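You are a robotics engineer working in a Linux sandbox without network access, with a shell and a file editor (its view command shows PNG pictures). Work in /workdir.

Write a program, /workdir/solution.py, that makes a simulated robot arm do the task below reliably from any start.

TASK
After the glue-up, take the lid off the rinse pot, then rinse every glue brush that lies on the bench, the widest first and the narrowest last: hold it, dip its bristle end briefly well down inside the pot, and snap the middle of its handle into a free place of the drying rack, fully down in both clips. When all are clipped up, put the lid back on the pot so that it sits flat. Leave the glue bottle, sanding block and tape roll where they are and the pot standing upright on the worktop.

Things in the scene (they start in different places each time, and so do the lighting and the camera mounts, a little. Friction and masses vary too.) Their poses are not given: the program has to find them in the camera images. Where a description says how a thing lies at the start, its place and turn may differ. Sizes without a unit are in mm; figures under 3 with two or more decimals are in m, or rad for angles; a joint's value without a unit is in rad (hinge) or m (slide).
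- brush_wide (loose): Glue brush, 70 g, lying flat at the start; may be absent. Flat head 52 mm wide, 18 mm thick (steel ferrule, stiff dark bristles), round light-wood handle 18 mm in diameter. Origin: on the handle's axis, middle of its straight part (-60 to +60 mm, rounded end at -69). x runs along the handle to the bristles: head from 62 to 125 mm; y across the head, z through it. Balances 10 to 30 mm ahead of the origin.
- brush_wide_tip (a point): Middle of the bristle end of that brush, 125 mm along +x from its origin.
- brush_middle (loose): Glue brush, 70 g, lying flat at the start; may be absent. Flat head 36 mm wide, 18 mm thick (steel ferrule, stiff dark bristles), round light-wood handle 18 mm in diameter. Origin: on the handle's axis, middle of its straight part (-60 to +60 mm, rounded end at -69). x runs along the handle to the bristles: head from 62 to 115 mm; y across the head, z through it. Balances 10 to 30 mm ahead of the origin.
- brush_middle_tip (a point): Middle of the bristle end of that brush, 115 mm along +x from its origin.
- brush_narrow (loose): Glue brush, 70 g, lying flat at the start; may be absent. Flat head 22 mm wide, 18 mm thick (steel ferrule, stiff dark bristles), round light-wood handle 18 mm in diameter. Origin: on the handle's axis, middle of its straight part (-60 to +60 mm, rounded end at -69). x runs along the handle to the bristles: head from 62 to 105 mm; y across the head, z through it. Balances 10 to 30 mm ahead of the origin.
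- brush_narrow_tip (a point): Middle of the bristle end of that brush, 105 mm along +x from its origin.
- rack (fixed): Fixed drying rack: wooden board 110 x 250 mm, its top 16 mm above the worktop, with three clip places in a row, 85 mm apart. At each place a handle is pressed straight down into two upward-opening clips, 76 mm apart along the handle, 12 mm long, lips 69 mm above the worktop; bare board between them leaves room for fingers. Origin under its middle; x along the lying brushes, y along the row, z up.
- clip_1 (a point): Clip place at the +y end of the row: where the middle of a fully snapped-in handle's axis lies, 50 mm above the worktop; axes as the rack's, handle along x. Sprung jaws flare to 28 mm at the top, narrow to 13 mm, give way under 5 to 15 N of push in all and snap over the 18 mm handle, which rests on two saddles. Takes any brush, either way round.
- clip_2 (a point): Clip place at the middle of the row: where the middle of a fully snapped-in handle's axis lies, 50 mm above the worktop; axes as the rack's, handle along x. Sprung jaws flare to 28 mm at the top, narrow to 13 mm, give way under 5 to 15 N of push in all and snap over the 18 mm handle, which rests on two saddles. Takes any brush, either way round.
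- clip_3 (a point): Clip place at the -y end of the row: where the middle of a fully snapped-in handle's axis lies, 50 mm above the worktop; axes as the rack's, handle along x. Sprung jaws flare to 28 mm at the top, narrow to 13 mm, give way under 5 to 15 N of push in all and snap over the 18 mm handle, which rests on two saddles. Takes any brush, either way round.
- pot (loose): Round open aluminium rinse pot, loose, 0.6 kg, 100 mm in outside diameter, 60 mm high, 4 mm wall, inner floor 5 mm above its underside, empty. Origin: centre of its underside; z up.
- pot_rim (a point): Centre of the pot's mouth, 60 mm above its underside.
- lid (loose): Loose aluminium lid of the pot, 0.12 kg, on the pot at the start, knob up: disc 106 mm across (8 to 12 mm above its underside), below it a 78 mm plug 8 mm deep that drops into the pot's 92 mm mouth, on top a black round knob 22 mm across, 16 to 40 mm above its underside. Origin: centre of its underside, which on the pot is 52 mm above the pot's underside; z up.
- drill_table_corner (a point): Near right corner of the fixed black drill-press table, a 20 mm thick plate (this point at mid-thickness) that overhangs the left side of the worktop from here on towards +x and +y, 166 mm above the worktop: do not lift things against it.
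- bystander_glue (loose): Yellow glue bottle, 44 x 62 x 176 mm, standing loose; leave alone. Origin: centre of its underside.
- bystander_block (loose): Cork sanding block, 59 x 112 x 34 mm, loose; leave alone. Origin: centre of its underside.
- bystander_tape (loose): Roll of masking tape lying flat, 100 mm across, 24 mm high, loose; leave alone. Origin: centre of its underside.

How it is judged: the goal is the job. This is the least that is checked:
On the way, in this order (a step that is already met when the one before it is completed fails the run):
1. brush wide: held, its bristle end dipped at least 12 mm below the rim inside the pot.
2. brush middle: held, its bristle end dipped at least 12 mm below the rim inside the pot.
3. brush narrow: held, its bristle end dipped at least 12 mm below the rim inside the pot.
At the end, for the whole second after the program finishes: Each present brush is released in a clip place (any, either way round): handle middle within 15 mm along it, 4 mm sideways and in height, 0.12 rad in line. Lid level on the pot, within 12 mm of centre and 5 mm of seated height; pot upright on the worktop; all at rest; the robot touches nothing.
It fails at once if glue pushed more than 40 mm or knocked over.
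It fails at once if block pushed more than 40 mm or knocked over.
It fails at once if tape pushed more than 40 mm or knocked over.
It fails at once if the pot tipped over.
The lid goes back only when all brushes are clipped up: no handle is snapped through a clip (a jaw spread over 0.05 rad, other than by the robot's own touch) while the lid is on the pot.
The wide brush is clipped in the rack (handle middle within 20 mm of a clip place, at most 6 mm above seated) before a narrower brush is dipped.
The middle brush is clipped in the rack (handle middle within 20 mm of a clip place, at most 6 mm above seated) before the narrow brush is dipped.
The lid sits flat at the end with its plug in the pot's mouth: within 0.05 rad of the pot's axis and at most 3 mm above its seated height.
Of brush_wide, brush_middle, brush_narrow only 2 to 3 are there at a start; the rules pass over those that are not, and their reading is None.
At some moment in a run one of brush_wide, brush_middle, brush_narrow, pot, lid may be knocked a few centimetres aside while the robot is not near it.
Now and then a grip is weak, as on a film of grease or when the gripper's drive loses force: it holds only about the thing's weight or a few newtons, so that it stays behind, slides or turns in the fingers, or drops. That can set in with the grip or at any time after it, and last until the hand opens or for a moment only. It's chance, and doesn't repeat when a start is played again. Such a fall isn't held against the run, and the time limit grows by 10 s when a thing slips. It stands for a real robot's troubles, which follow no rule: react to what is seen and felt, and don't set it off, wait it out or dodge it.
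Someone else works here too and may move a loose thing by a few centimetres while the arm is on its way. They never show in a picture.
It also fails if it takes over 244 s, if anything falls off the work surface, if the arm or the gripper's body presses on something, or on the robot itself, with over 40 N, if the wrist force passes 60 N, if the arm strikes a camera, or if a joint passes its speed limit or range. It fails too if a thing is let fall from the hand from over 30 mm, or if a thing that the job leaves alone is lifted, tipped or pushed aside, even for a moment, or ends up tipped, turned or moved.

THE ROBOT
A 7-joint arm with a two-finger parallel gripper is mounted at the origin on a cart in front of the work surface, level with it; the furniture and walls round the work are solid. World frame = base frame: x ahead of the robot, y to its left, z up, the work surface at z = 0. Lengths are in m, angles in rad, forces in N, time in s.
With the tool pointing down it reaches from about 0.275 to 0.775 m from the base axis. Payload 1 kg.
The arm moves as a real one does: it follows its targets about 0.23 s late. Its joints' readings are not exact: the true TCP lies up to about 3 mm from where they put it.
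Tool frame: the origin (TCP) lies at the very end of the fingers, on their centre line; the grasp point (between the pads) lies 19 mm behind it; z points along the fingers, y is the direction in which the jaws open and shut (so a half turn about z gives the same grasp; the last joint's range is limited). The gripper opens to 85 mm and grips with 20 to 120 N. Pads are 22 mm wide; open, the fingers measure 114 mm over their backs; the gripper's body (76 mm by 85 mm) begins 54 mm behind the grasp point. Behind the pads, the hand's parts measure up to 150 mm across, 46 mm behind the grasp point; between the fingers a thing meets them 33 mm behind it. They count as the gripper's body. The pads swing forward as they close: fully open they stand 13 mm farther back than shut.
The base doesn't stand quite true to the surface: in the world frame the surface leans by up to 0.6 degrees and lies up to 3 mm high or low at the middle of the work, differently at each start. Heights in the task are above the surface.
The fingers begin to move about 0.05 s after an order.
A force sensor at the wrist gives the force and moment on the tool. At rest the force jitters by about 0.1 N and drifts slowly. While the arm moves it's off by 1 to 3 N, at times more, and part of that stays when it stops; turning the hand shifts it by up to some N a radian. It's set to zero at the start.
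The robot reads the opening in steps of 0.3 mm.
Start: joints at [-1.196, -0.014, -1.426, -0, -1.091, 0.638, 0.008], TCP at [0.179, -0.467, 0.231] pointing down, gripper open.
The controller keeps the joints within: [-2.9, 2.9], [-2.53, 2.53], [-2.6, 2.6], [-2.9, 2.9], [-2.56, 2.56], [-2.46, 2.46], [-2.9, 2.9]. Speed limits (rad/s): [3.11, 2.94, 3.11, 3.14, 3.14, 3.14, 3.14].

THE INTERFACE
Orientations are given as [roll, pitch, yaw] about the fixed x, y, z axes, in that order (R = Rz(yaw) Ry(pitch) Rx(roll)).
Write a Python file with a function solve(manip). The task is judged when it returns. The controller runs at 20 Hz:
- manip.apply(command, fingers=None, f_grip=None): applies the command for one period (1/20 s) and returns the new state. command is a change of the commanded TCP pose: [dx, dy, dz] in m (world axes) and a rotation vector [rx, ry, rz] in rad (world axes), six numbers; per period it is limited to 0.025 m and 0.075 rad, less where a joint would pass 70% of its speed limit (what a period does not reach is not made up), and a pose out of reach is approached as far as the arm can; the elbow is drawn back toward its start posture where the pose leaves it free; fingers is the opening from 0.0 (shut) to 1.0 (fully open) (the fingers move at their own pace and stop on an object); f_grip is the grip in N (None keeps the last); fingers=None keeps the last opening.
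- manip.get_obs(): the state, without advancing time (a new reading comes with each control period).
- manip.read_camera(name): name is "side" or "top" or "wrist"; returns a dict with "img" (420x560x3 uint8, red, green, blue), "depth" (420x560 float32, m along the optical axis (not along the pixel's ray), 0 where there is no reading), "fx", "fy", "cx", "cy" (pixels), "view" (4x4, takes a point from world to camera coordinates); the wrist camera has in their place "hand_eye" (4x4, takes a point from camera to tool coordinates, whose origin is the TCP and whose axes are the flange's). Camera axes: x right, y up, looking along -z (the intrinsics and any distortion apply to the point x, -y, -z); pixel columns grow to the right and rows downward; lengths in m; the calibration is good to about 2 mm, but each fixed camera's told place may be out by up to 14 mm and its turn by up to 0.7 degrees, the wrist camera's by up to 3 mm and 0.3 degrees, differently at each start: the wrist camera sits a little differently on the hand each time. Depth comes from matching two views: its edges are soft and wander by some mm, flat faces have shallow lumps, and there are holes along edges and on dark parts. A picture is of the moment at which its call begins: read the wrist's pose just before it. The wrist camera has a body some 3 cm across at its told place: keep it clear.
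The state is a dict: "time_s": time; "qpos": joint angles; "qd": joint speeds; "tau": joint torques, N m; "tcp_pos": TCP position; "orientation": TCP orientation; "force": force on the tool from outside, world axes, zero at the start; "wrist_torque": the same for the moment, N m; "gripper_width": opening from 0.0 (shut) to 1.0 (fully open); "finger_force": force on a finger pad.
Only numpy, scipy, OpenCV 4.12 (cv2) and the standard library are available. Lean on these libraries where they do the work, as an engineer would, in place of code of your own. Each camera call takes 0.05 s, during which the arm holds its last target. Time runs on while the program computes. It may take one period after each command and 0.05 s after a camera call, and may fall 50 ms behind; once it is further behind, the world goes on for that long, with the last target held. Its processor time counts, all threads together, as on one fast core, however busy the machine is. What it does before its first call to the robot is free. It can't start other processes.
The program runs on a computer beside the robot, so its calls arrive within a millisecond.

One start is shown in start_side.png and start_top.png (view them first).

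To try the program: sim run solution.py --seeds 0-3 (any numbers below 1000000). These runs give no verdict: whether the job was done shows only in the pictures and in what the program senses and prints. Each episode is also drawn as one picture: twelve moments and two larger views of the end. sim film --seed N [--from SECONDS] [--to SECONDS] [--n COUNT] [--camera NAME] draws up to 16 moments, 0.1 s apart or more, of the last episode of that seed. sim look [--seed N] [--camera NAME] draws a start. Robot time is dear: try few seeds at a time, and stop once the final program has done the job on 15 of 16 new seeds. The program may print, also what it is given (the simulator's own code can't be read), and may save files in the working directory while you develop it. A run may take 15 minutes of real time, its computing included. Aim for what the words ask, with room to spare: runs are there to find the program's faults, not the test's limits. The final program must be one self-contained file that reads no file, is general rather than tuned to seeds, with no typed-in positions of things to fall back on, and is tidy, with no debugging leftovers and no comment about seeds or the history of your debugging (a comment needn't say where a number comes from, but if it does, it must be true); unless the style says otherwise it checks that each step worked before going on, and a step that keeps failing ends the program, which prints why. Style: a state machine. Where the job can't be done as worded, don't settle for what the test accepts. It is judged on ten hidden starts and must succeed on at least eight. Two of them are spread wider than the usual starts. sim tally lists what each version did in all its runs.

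View /workdir/start_side.png

View /workdir/start_top.png

```bash
cd /workdir; ls -la; sim --help; sim run --help; sim film --help; sim look --help; nproc; python3 -V
```

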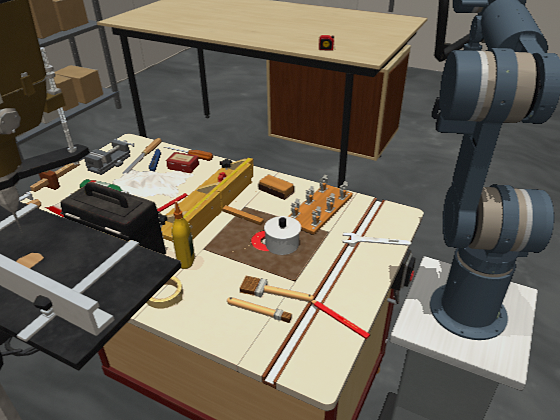

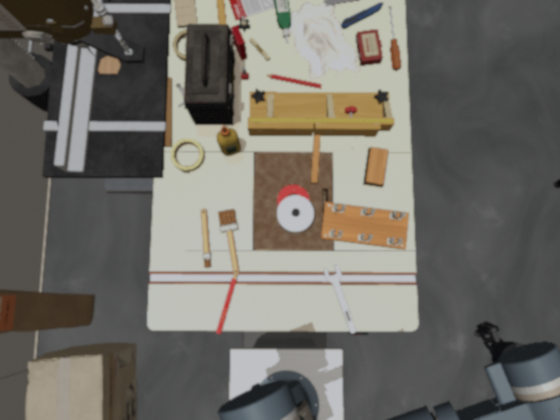

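```text
total 612
drwxr-xr-x  3 agent agent   4096 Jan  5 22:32 .
drwxr-xr-x 23 root  root    4096 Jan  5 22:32 ..
drwxr-xr-x  2 agent agent   4096 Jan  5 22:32 pics
-rw-r--r--  1 agent agent 365041 Jan  1  1970 start_side.png
-rw-r--r--  1 agent agent 245053 Jan  1  1970 start_top.png
usage: sim [-h] {run,look,film,tally} ...

positional arguments:
  {run,look,film,tally}

options:
  -h, --help            show this help message and exit
usage: sim run [-h] [--seeds SEEDS] [--film] program

positional arguments:
  program

options:
  -h, --help     show this help message and exit
  --seeds SEEDS
  --film
usage: sim film [-h] [--seed SEED] [--from START] [--to STOP] [--n N]
                [--camera CAMERA]

options:
  -h, --help       show this help message and exit
  --seed SEED
  --from START
  --to STOP
  --n N
  --camera CAMERA
usage: sim look [-h] [--seed SEED] [--camera CAMERA]

options:
  -h, --help       show this help message and exit
  --seed SEED
  --camera CAMERA
4
Python 3.13.15
```

```bash
cd /workdir; for s in 0 1 2 3 4 5 6 7; do sim look --seed $s --camera top; done; sim look --seed 0 --camera wrist; ls pics; python3 -c "import matplotlib; print(1)"; python3 -c "import scipy,numpy;print(scipy.__version__,numpy.__version__)"
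```

```text
picture: /workdir/pics/look_1.png
picture: /workdir/pics/look_2.png
picture: /workdir/pics/look_3.png
picture: /workdir/pics/look_4.png
picture: /workdir/pics/look_5.png
picture: /workdir/pics/look_6.png
picture: /workdir/pics/look_7.png
picture: /workdir/pics/look_8.png
picture: /workdir/pics/look_9.png
look_1.png
look_2.png
look_3.png
look_4.png
look_5.png
look_6.png
look_7.png
look_8.png
look_9.png
1.16.1 2.3.5
Traceback (most recent call last):
  File "<string>", line 1, in <module>
    import matplotlib; print(1)
    ^^^^^^^^^^^^^^^^^
ModuleNotFoundError: No module named 'matplotlib'
```

```bash
cd /workdir; cat > mont.py <<E
import cv2,sys,numpy as np
out=sys.argv[1];n=int(sys.argv[2]);im=[cv2.imread(f) for f in sys.argv[3:]]
print(im[0].shape)
while len(im)%n: im.append(im[0]*0)
cv2.imwrite(out,np.vstack([np.hstack(im[i:i+n]) for i in range(0,len(im),n)]))
E
python3 mont.py m.png 3 pics/look_?.png
```

View /workdir/m.png

```text
(420, 560, 3)
```

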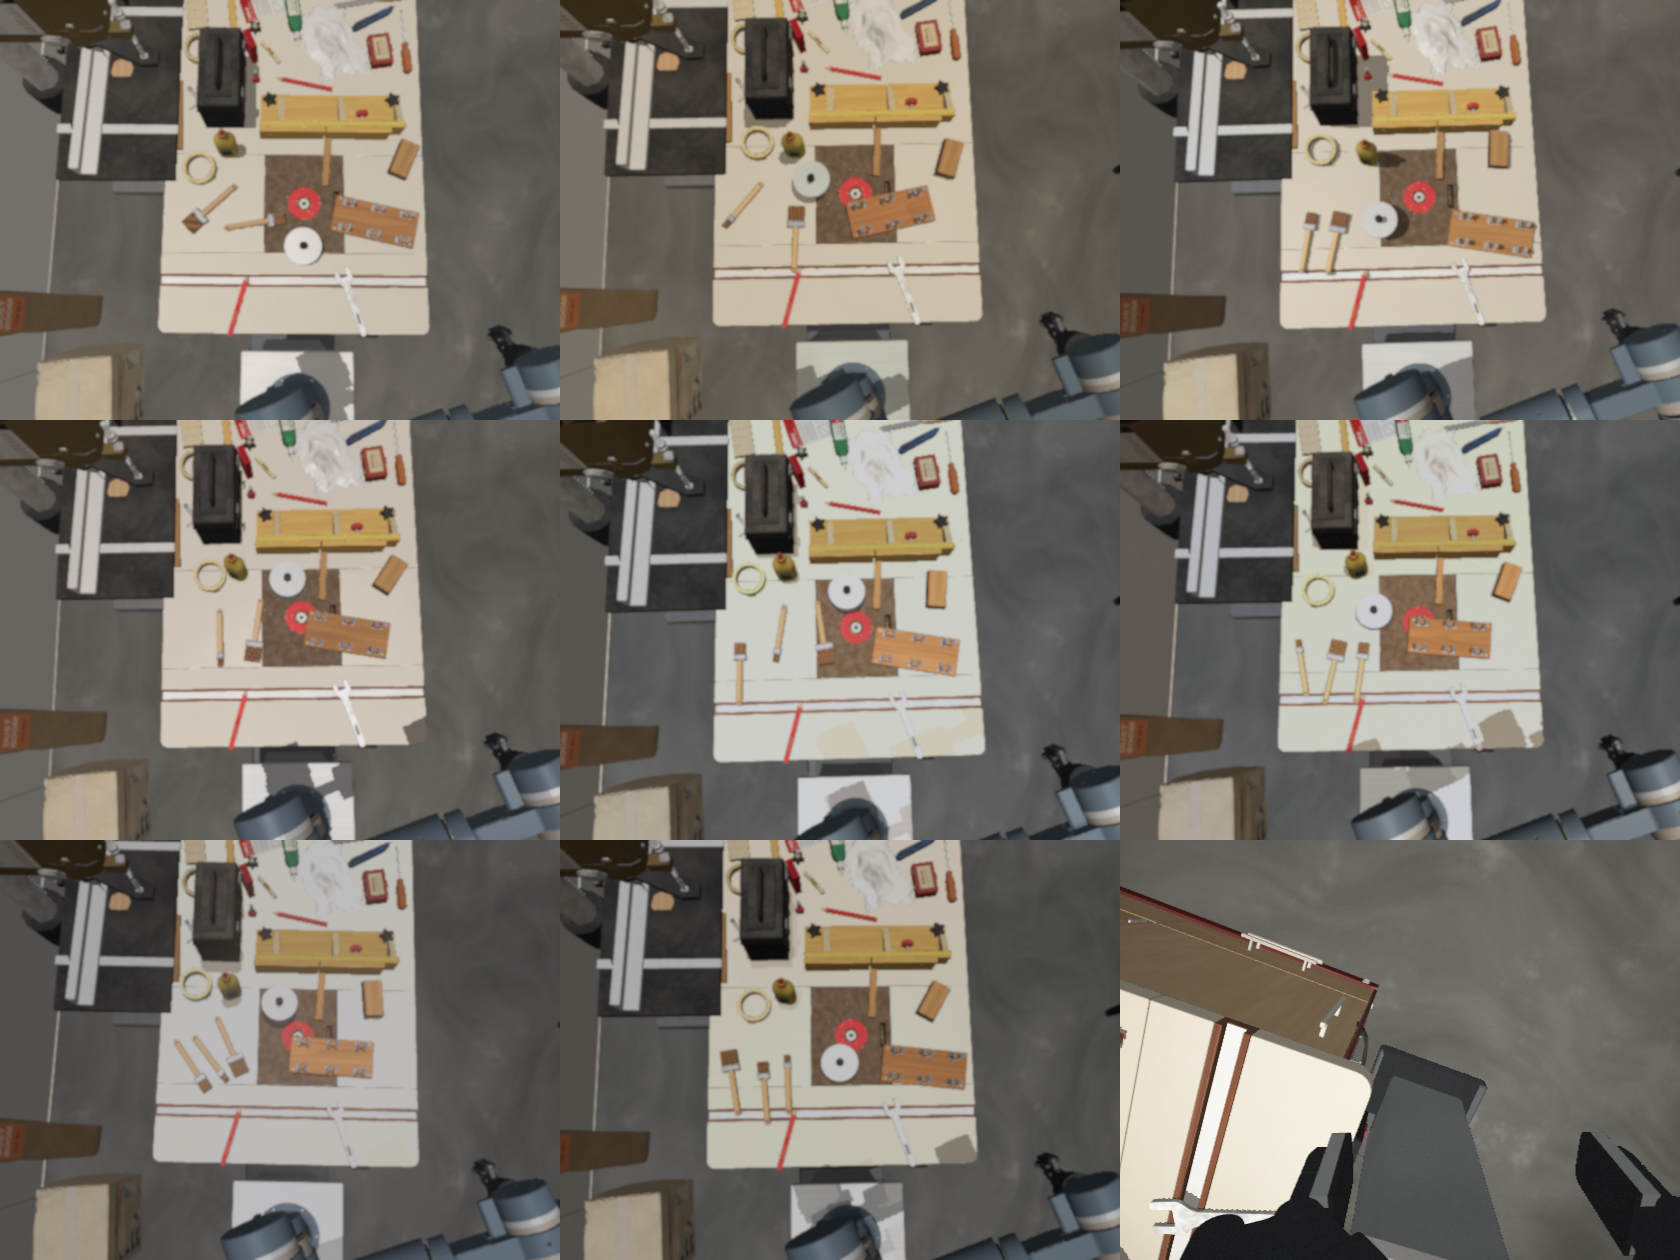

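```bash
cd /workdir; mkdir -p d; cat > probe.py <<'E'
import numpy as np, pickle, time, os
from scipy.spatial.transform import Rotation as Rot
def solve(m):
    log=[];shots=[]
    o=m.get_obs();print(o)
    P=np.array(o['tcp_pos']);R=Rot.from_euler('xyz',o['orientation'])
    def shot(n):
        o=m.get_obs();c=m.read_camera(n);shots.append((n,o,c))
        if len(shots)<4: print(n,{k:v for k,v in c.items() if k not in('img','depth')})
    def go(p,r,f=None):
        nonlocal P,R
        dp=np.array(p)-P;dr=(r*R.inv()).as_rotvec()
        n=int(max(np.linalg.norm(dp)/.01,np.linalg.norm(dr)/.035,8))
        s=np.diff((1-np.cos(np.linspace(0,np.pi,n+1)))/2)
        for k in s: log.append(m.apply(np.r_[dp*k,dr*k],f))
        for k in range(14): log.append(m.apply(np.zeros(6)))
        P=np.array(p);R=r;o=log[-1]
        print(np.round(o['time_s'],2),np.round(np.array(o['tcp_pos'])-P,4),np.round((Rot.from_euler('xyz',o['orientation'])*R.inv()).as_rotvec(),4),np.round(o['qpos'],2),np.round(o['force'],1))
    for n in('top','side','wrist'):shot(n)
    y0=o['orientation'][2]
    D=lambda y:Rot.from_euler('xyz',[np.pi,0,y])
    go([.2,-.45,.3],R)
    a=y0+1.2
    for p in([.42,-.2,.28],[.42,0,.28],[.40,.2,.28],[.42,.18,.15],[.45,0,.2],[.45,-.2,.16]):
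        go(p,D(a));shot('wrist')
    shot('top');shot('side')
    go([.45,-.05,.25],D(a+1.5),0.);shot('wrist')
    go([.45,-.05,.25],D(a),0.2);shot('wrist')
    go([.45,-.05,.25],D(a-1.5),1.);shot('wrist')
    for v in([.7,0,0],[0,.7,0],[-.7,0,0],[0,-.7,0]):
        go([.48,-.05,.25],Rot.from_rotvec(v)*D(a));shot('side')
    pickle.dump((log,shots),open('d/probe%d.pk'%len(os.listdir('d')),'wb'))
E
sim run probe.py --seeds 0
```

```text
seed 0: ran (31.3 s)
  peaks (forces smoothed over 0.04 s; joint_speed as a share of its limit): {'wrist_N': 1.33, 'joint_speed': 0.4}
  printed:
    {'time_s': 0.0, 'qpos': array([-1.19640560e+00, -1.37534472e-02, -1.42676098e+00,  5.98408060e-05,
           -1.09149286e+00,  6.38383159e-01,  7.61301617e-03]), 'qd': array([-1.95257599e-03, -7.68014801e-04, -8.35482459e-04, -1.42810998e-04,
            1.71813923e-04,  3.00760426e-03, -5.54371641e-05]), 'tau': array([-8.33253841e-02, -3.53026913e+01,  2.89750516e+01, -1.09705548e+00,
            1.97710614e+00, -8.15631553e-03,  1.17462280e-02]), 'tcp_pos': array([ 0.17921241, -0.46642182,  0.23068953]), 'orientation': array([-3.14154339e+00,  1.29131415e-03, -1.20400915e+00]), 'force': array([0., 0., 0.]), 'wrist_torque': array([-0.00202664, -0.0013109 , -0.00304838]), 'finger_force': 0.0, 'gripper_width': 1.0013348946135832}
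    top {'fx': 480.83891885750757, 'fy': 480.83891885750757, 'cx': 282.9758499144768, 'cy': 206.7935789600704, 'view': array([[-0.00307331, -0.99998728, -0.00400008,  0.04355835],
           [ 0.98744452, -0.00366647,  0.15792362, -0.56778127],
           [-0.15793627, -0.0034645 ,  0.98744323, -1.35509017],
           [ 0.        ,  0.        ,  0.        ,  1.        ]])}
    side {'fx': 485.1544810353407, 'fy': 485.1544810353407, 'cx': 278.97409642926675, 'cy': 217.59874733117903, 'view': array([[-0.8811485 , -0.47271139, -0.0110116 ,  0.47481684],
           [ 0.27592084, -0.53295797,  0.79988967, -0.23029395],
           [-0.38398568,  0.70178326,  0.60004605, -1.20716249],
           [ 0.        ,  0.        ,  0.        ,  1.        ]])}
    wrist {'fx': 393.2306434383258, 'fy': 393.2306434383258, 'cx': 289.8382377954476, 'cy': 209.3584428927479, 'hand_eye': array([[-1.47214553e-03,  9.45286941e-01,  3.26236773e-01,
             8.34333721e-02],
           [ 9.99998786e-01,  1.22508320e-03,  9.62762696e-04,
            -2.08929247e-02],
           [ 5.10419815e-04,  3.26237795e-01, -9.45287597e-01,
            -1.42246555e-01],
           [ 0.00000000e+00,  0.00000000e+00,  0.00000000e+00,
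             1.00000000e+00]])}
    1.25 [-0.0001 -0.0003 -0.0001] [-0.0003 -0.0001 -0.0002] [-1.15 -0.03 -1.3   0.   -1.12  0.75  0.06] [-0.1  0.  -0.2]
    3.65 [-0.0002 -0.0007  0.0006] [-0.0005 -0.0012 -0.0008] [-0.44 -0.12 -1.41  0.   -1.16  0.68 -0.43] [-4.3 -1.7 -0. ]
    5.4 [ 0.0002 -0.0007  0.0006] [ 0.0001 -0.0012 -0.0007] [ 0.01 -0.25 -1.52  0.   -1.23  0.64  0.01] [-4.3 -1.5 -0.3]
    7.15 [-0.     -0.0005  0.0006] [ 0.0006 -0.001  -0.0005] [ 0.47 -0.17 -1.46  0.   -1.19  0.66  0.48] [-4.2 -1.6  0. ]
    8.55 [0.0002 0.0002 0.0012] [ 0.0008 -0.0018  0.0002] [ 0.41 -0.12 -1.69  0.   -1.1   0.47  0.42] [-4.2 -1.7 -0.1]
    10.2 [ 0.0001 -0.0001  0.0004] [-0.0006 -0.0014  0.0007] [ 0.01 -0.16 -1.62 -0.   -1.14  0.54  0.01] [-4.1 -1.7  0. ]
    11.95 [-0.0001 -0.0003  0.0007] [-0.001  -0.0007  0.0007] [-0.41 -0.02 -1.57 -0.   -1.06  0.52 -0.41] [-3.7 -1.8 -0.3]
    14.9 [ 0.0001 -0.0003  0.0005] [ 0.0015 -0.0002 -0.0003] [-0.1  -0.15 -1.51  0.   -1.17  0.62 -1.6 ] [-3.2 -7.2 -0. ]
    17.75 [0.     0.0003 0.0011] [ 0.0014 -0.0009  0.0005] [-0.1  -0.16 -1.51  0.   -1.17  0.62 -0.1 ] [-4.1 -1.9 -0.2]
    20.6 [ 0.0004 -0.0003  0.0011] [-0.0015 -0.0021  0.0002] [-0.1  -0.16 -1.51 -0.   -1.17  0.62  1.4 ] [ 1.3 -0.4  0.1]
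    23.65 [-0.     -0.0002  0.0006] [-0.0003 -0.0009 -0.0009] [-0.61  0.17 -1.37  0.61 -1.15  0.83 -0.46] [-4.2 -2.2  1.4]
    25.75 [ 0.0007 -0.0005  0.0015] [ 0.0002 -0.0042 -0.0005] [-0.06  0.63 -0.78 -0.06 -1.04  1.39 -0.08] [-3.7 -1.8  2.7]
    27.85 [ 0.0003 -0.0005  0.0006] [ 0.0003 -0.0008  0.0002] [ 0.45  0.04 -1.54 -0.65 -1.14  0.71  0.36] [-4.4 -2.4 -1.2]
    29.95 [0.0001 0.0001 0.0005] [-0.0006 -0.0006  0.0008] [-0.23 -0.84 -2.15  0.17 -1.15 -0.01 -0.25] [-3.1 -1.6 -2.3]
seed 0 drawn, picture: /workdir/pics/film_1_0.png
1 run
```

```bash
cd /workdir; cat > v.py <<'E'
import pickle,cv2,numpy as np
log,shots=pickle.load(open('d/probe0.pk','rb'))
from scipy.spatial.transform import Rotation as Rot
def cloud(o,c):
    if 'view' in c: T=np.linalg.inv(c['view'])
    else:
        T=np.eye(4);T[:3,:3]=Rot.from_euler('xyz',o['orientation']).as_matrix();T[:3,3]=o['tcp_pos'];T=T@c['hand_eye']
    v,u=np.mgrid[:420,:560];d=c['depth']
    return np.stack([(u-c['cx'])/c['fx']*d,-(v-c['cy'])/c['fy']*d,-d],-1)@T[:3,:3].T+T[:3,3]
def vis(o,c):
    p=cloud(o,c);h=cv2.applyColorMap(np.clip((p[...,2]+.01)/.1*255,0,255).astype('u1'),cv2.COLORMAP_TURBO);h[c['depth']==0]=0
    return np.vstack([c['img'][...,::-1],h])
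if __name__=='__main__':
    V=[vis(o,c) for n,o,c in shots]
    cv2.imwrite('m.png',np.vstack([np.hstack([V[i] for i in r]) for r in[(0,1,3),(4,5,6)]]))
    cv2.imwrite('m2.png',np.vstack([np.hstack([V[i] for i in r]) for r in[(7,8,10),(11,12,15)]]))
E
python3 v.py
```

View /workdir/m.png

View /workdir/m2.png

View /workdir/pics/film_1_0.png

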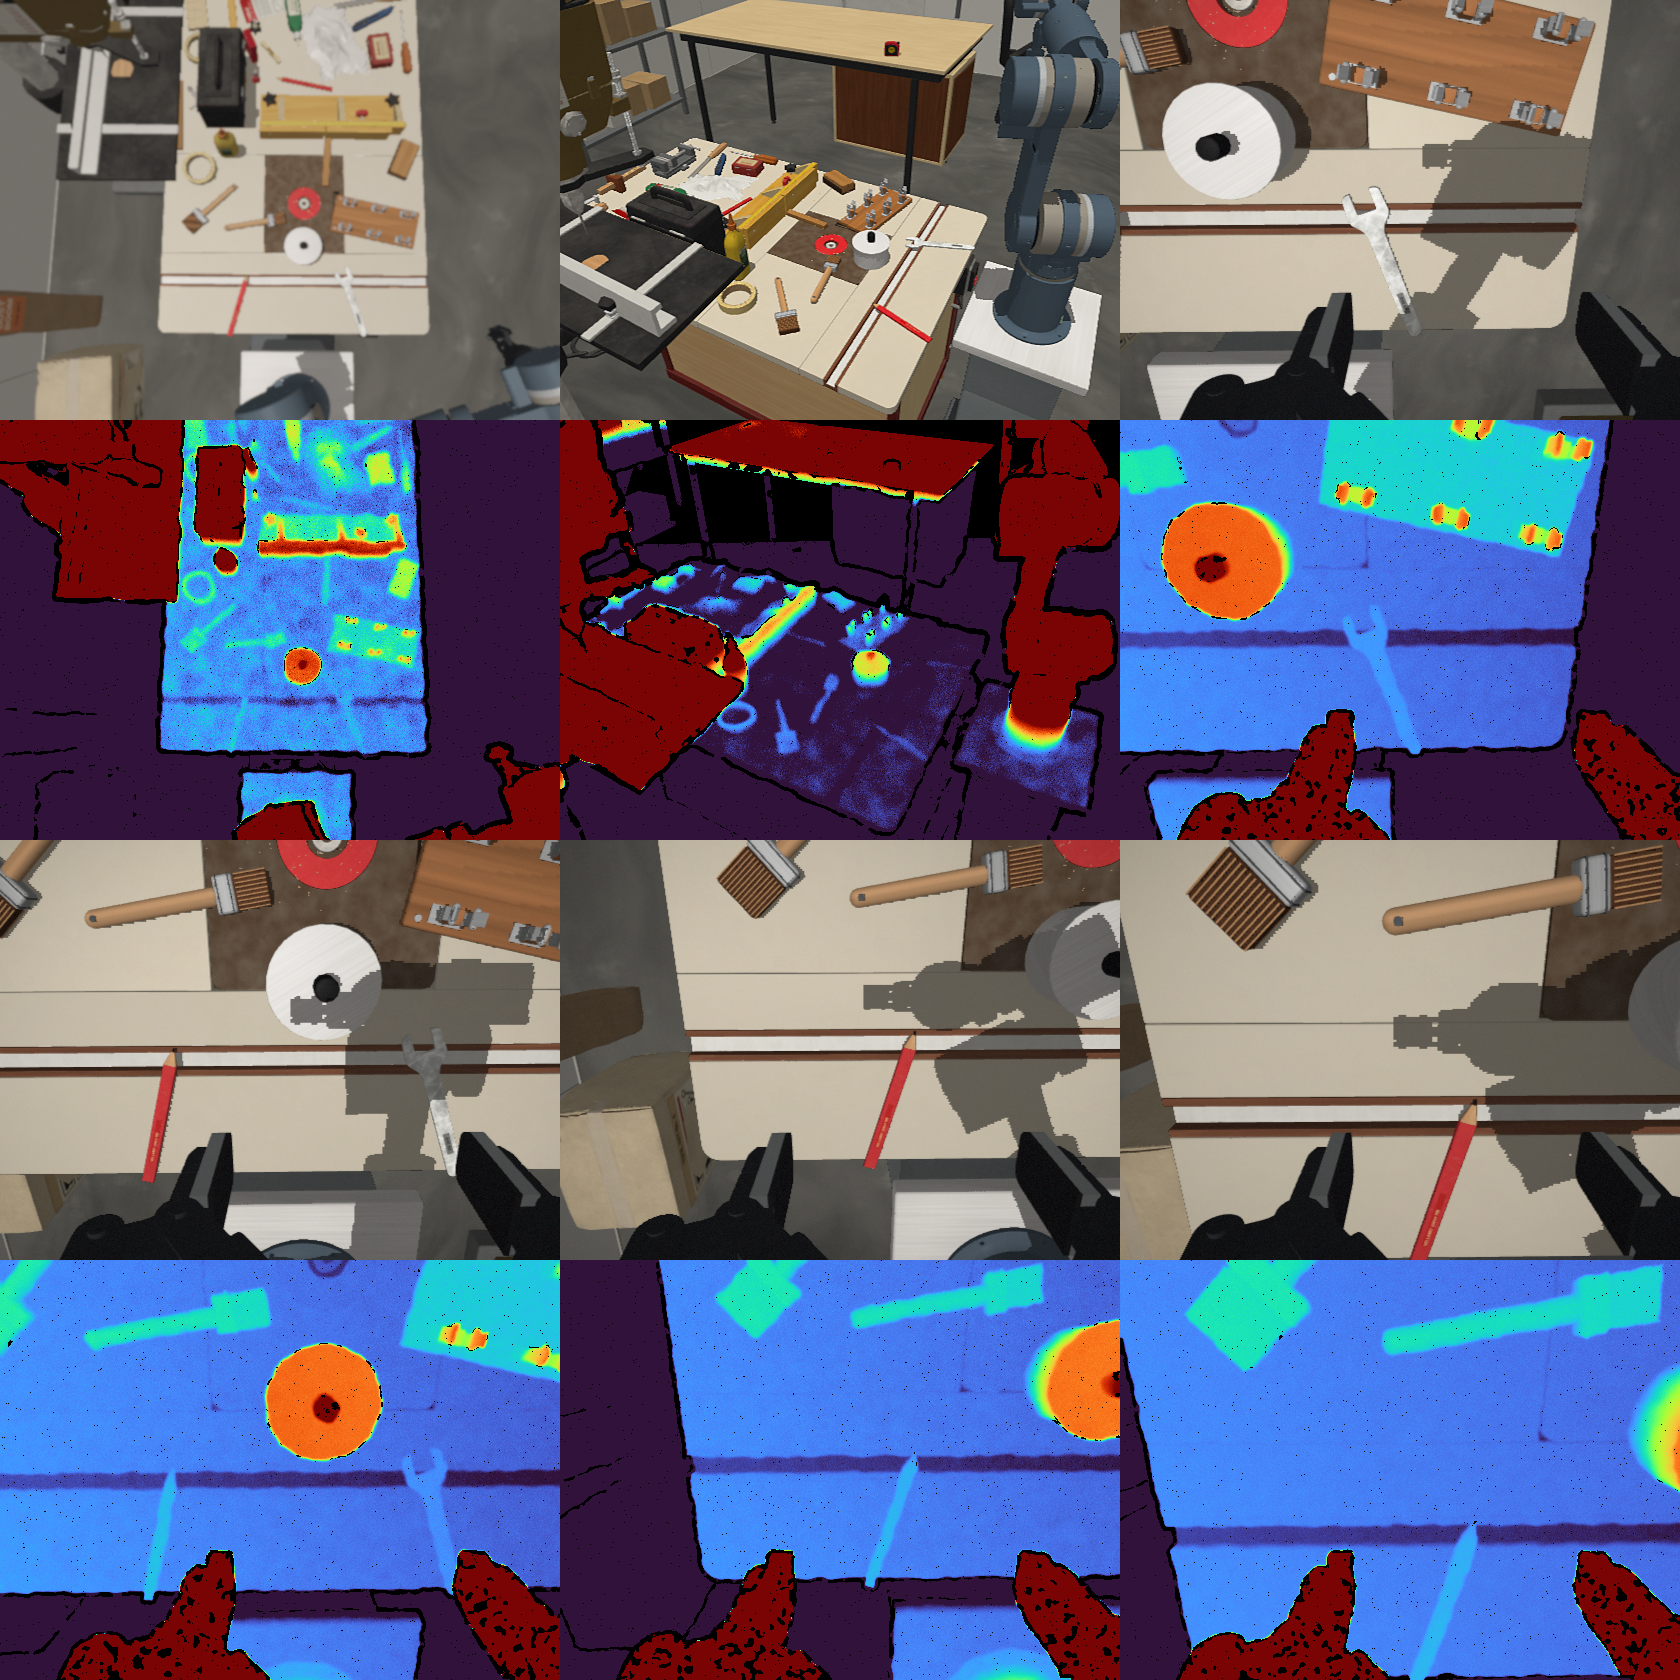

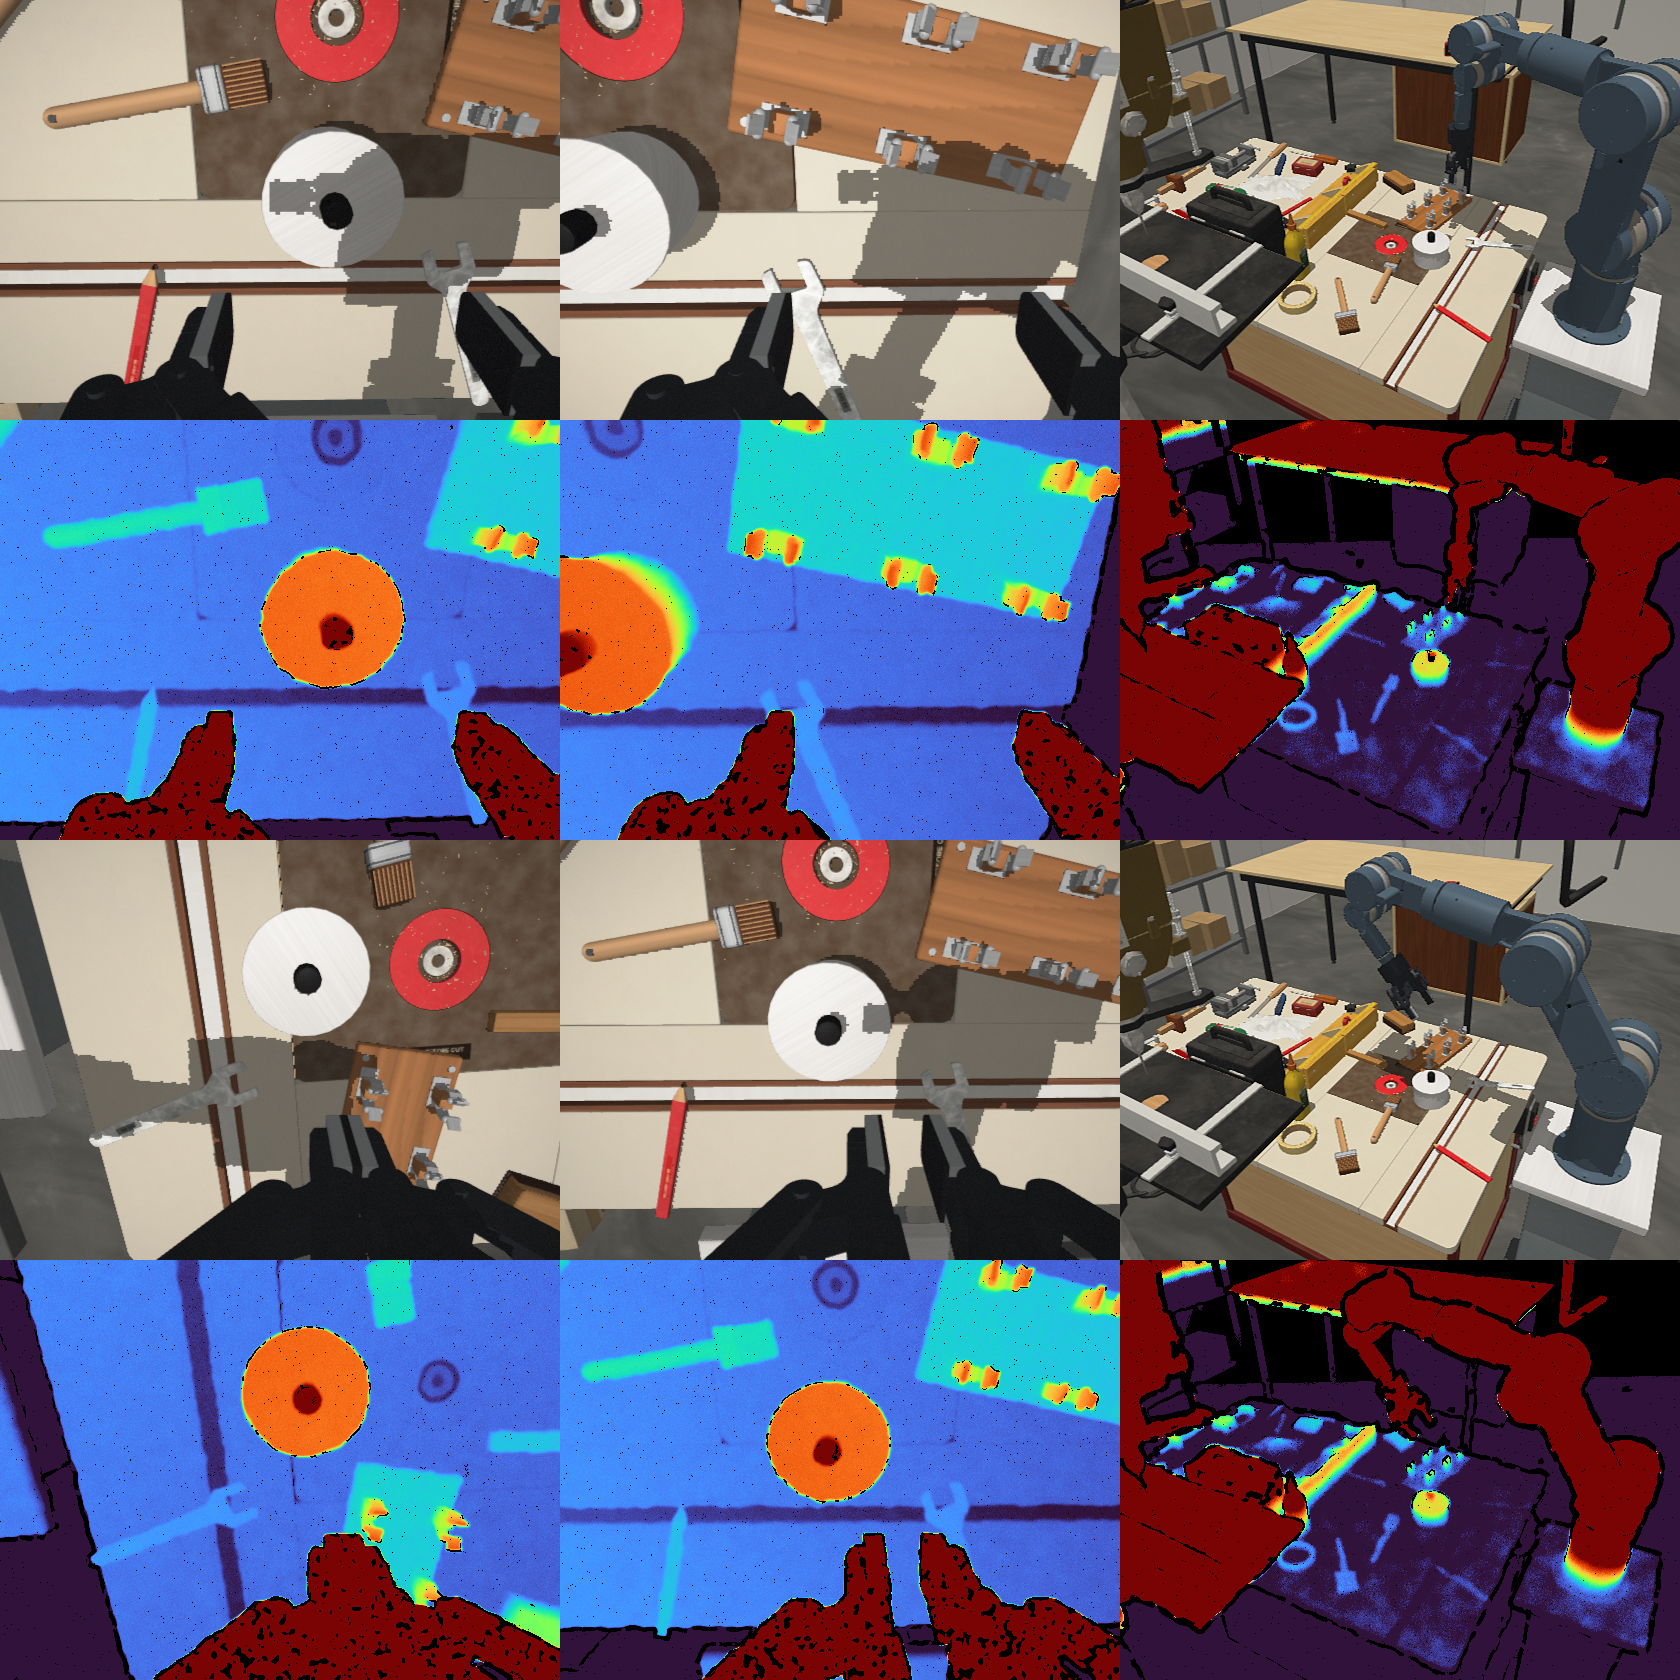

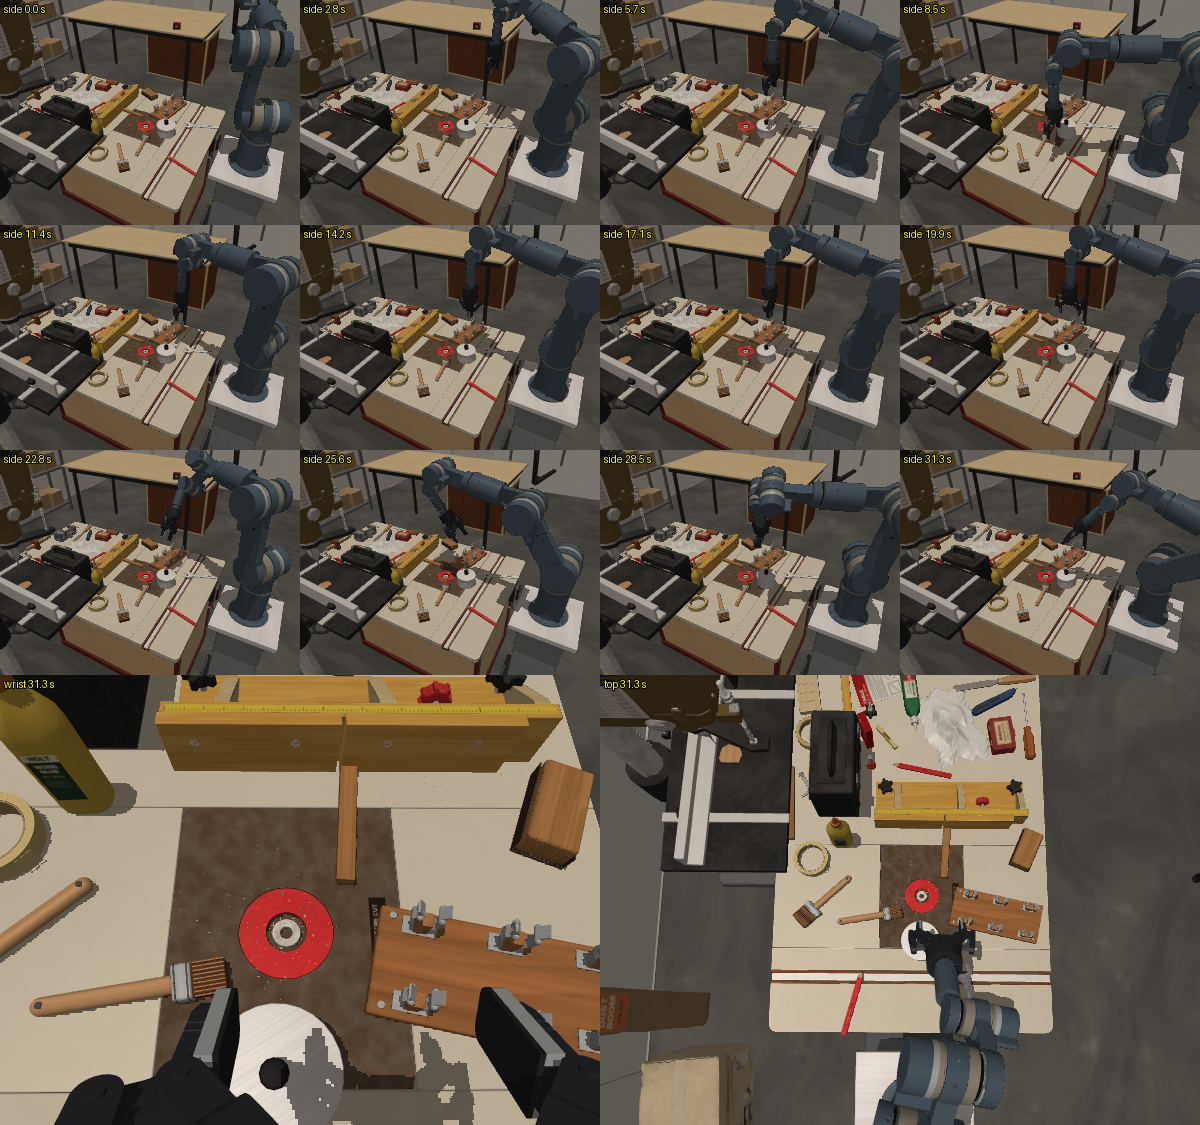

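```bash
cd /workdir; cat > kin.py <<'E'
import pickle,numpy as np
from scipy.spatial.transform import Rotation as Rot
from scipy.optimize import least_squares
log,shots=pickle.load(open('d/probe0.pk','rb'))
AX=np.array([[0,0,1],[0,1,0],[0,-1,0],[0,0,1],[0,-1,0],[0,1,0],[0,0,1.]])
def fk(q,L):
    R=np.eye(3);p=np.zeros(3);J=[]
    for i in range(7):
        J.append((p.copy(),R@AX[i]));R=R@Rot.from_rotvec(AX[i]*q[i]).as_matrix();p=p+R@L[i]
    return p,R@np.diag([-1,-1,1.]),J
S=log[::12]
r=least_squares(lambda x:np.r_[np.concatenate([fk(o['qpos'],x.reshape(7,3))[0]-o['tcp_pos'] for o in S]),x*1e-3],np.zeros(21))
L=r.x.reshape(7,3);print(L.round(3),abs(r.fun).max())
print(max((Rot.from_matrix(fk(o['qpos'],L)[1])*Rot.from_euler('xyz',o['orientation']).inv()).magnitude() for o in S))
q0=log[0]['qpos']
def go(q,p1,R1):
    p0,R0,_=fk(q,L);R0=Rot.from_matrix(R0);dr=(R1*R0.inv()).as_rotvec();m=0
    for s in np.r_[np.linspace(0,1,40),np.ones(10)]:
        p,R,J=fk(q,L);Jm=np.array([np.r_[np.cross(a,p-o),a] for o,a in J]).T
        e=np.r_[p0+s*(p1-p0)-p,(Rot.from_rotvec(dr*s)*R0*Rot.from_matrix(R).inv()).as_rotvec()]
        Ji=np.linalg.pinv(Jm);dq=Ji@e+.1*(np.eye(7)-Ji@Jm)@(q0-q);q=q+dq;m=max(m,abs(dq).max())
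    return q,m
D=lambda y:Rot.from_euler('xyz',[np.pi,0,y])
np.set_printoptions(suppress=True,linewidth=150)
for px in(.36,.45,.55,.68):
  qa,_=go(q0,np.array([px,0,.2]),D(0));print(px,qa.round(2))
  for hd in(-60,-90,-120,-150):
    for fl in(0,180):
      h=np.radians(hd);d=np.array([np.cos(h),np.sin(h),0]);p=np.array([px,0,.12])-.05*d
      q,_=go(qa,p,D(h+np.radians(fl)));q,m=go(q,p,Rot.from_rotvec(np.cross([0,0,1],d)*1.05)*D(h+np.radians(fl)))
      print('  ',hd,fl,q.round(2),round(m,3))
E
python3 kin.py; rm pics/look*; for s in $(seq 100 119); do sim look --seed $s --camera top >/dev/null; done; python3 - <<'E'
import cv2,glob,numpy as np
im=[cv2.resize(cv2.imread(f)[90:350,120:450],None,fx=1.2,fy=1.2) for f in sorted(glob.glob('/workdir/pics/look*'),key=lambda s:int(s.split('_')[-1][:-4]))]
cv2.imwrite('/workdir/m.png',np.vstack([np.hstack(im[i:i+4]) for i in range(0,20,4)]))
E
```

View /workdir/m.png

```text
[[-0.     0.003  0.289]
 [ 0.     0.003  0.292]
 [-0.     0.003  0.216]
 [ 0.    -0.004  0.216]
 [-0.    -0.004  0.131]
 [ 0.    -0.004  0.156]
 [-0.    -0.     0.156]] 0.0002920071398181947
2.961668201175477e-11
0.36 [ 0.01 -0.44 -1.83 -0.   -1.29  0.46  0.01]
   -60 0 [-0.51  0.38 -1.58  0.54 -1.24  0.85  0.58] 0.032
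   -60 180 [-0.51  0.38 -1.58  0.54 -1.24  0.85 -2.56] 0.032
   -90 0 [-0.75  0.14 -1.9   0.73 -1.28  0.6   0.76] 0.033
   -90 180 [-0.74  0.11 -1.93  0.73 -1.2   0.67 -2.38] 0.033
   -120 0 [-0.98 -0.2  -2.27  0.9  -1.38  0.28  0.91] 0.038
   -120 180 [-0.97 -0.33 -2.37  0.91 -1.17  0.51 -2.19] 0.037
   -150 0 [-1.18 -0.59 -2.64  1.05 -1.74 -0.29  1.08] 0.055
   -150 180 [-1.18 -1.03 -2.8   1.03 -1.5   0.09 -1.81] 0.045
0.45 [ 0.01 -0.16 -1.62 -0.   -1.14  0.54  0.01]
   -60 0 [-0.44  0.59 -1.32  0.61 -1.13  0.98  0.68] 0.026
   -60 180 [-0.44  0.61 -1.29  0.61 -1.18  0.93 -2.46] 0.026
   -90 0 [-0.63  0.33 -1.68  0.81 -1.16  0.66  0.85] 0.027
   -90 180 [-0.63  0.33 -1.68  0.81 -1.15  0.68 -2.29] 0.027
   -120 0 [-0.78 -0.   -2.1   1.   -1.21  0.31  0.99] 0.035
   -120 180 [-0.77 -0.07 -2.15  1.   -1.06  0.45 -2.13] 0.034
   -150 0 [-0.85 -0.42 -2.51  1.18 -1.34 -0.17  1.18] 0.056
   -150 180 [-0.77 -0.72 -2.66  1.14 -0.94  0.22 -1.77] 0.048
0.55 [ 0.01  0.14 -1.34 -0.   -1.01  0.65  0.01]
   -60 0 [-0.38  0.83 -0.99  0.69 -0.96  1.18  0.79] 0.024
   -60 180 [-0.39  0.87 -0.92  0.7  -1.07  1.09 -2.34] 0.024
   -90 0 [-0.53  0.56 -1.4   0.88 -1.03  0.76  0.96] 0.027
   -90 180 [-0.53  0.57 -1.37  0.87 -1.08  0.72 -2.18] 0.027
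   -120 0 [-0.63  0.23 -1.85  1.07 -1.05  0.35  1.08] 0.032
   -120 180 [-0.62  0.21 -1.87  1.07 -0.99  0.41 -2.06] 0.032
   -150 0 [-0.61 -0.14 -2.27  1.3  -1.04 -0.09  1.21] 0.062
   -150 180 [-0.55 -0.25 -2.35  1.29 -0.77  0.15 -1.87] 0.058
0.68 [ 0.01  0.54 -0.9  -0.   -0.81  0.89  0.01]
   -60 0 [-0.3   1.24 -0.44  0.81 -0.53  1.66  0.98] 0.03
   -60 180 [-0.31  1.29 -0.35  0.83 -0.65  1.58 -2.13] 0.03
   -90 0 [-0.42  0.88 -0.96  0.94 -0.81  0.97  1.12] 0.027
   -90 180 [-0.44  0.92 -0.89  0.94 -0.94  0.87 -2.01] 0.027
   -120 0 [-0.48  0.53 -1.47  1.1  -0.88  0.45  1.21] 0.031
   -120 180 [-0.49  0.55 -1.45  1.1  -0.93  0.4  -1.93] 0.031
   -150 0 [-0.42  0.22 -1.9   1.35 -0.83 -0.03  1.29] 0.067
   -150 180 [-0.41  0.2  -1.92  1.35 -0.74  0.05 -1.85] 0.066
```

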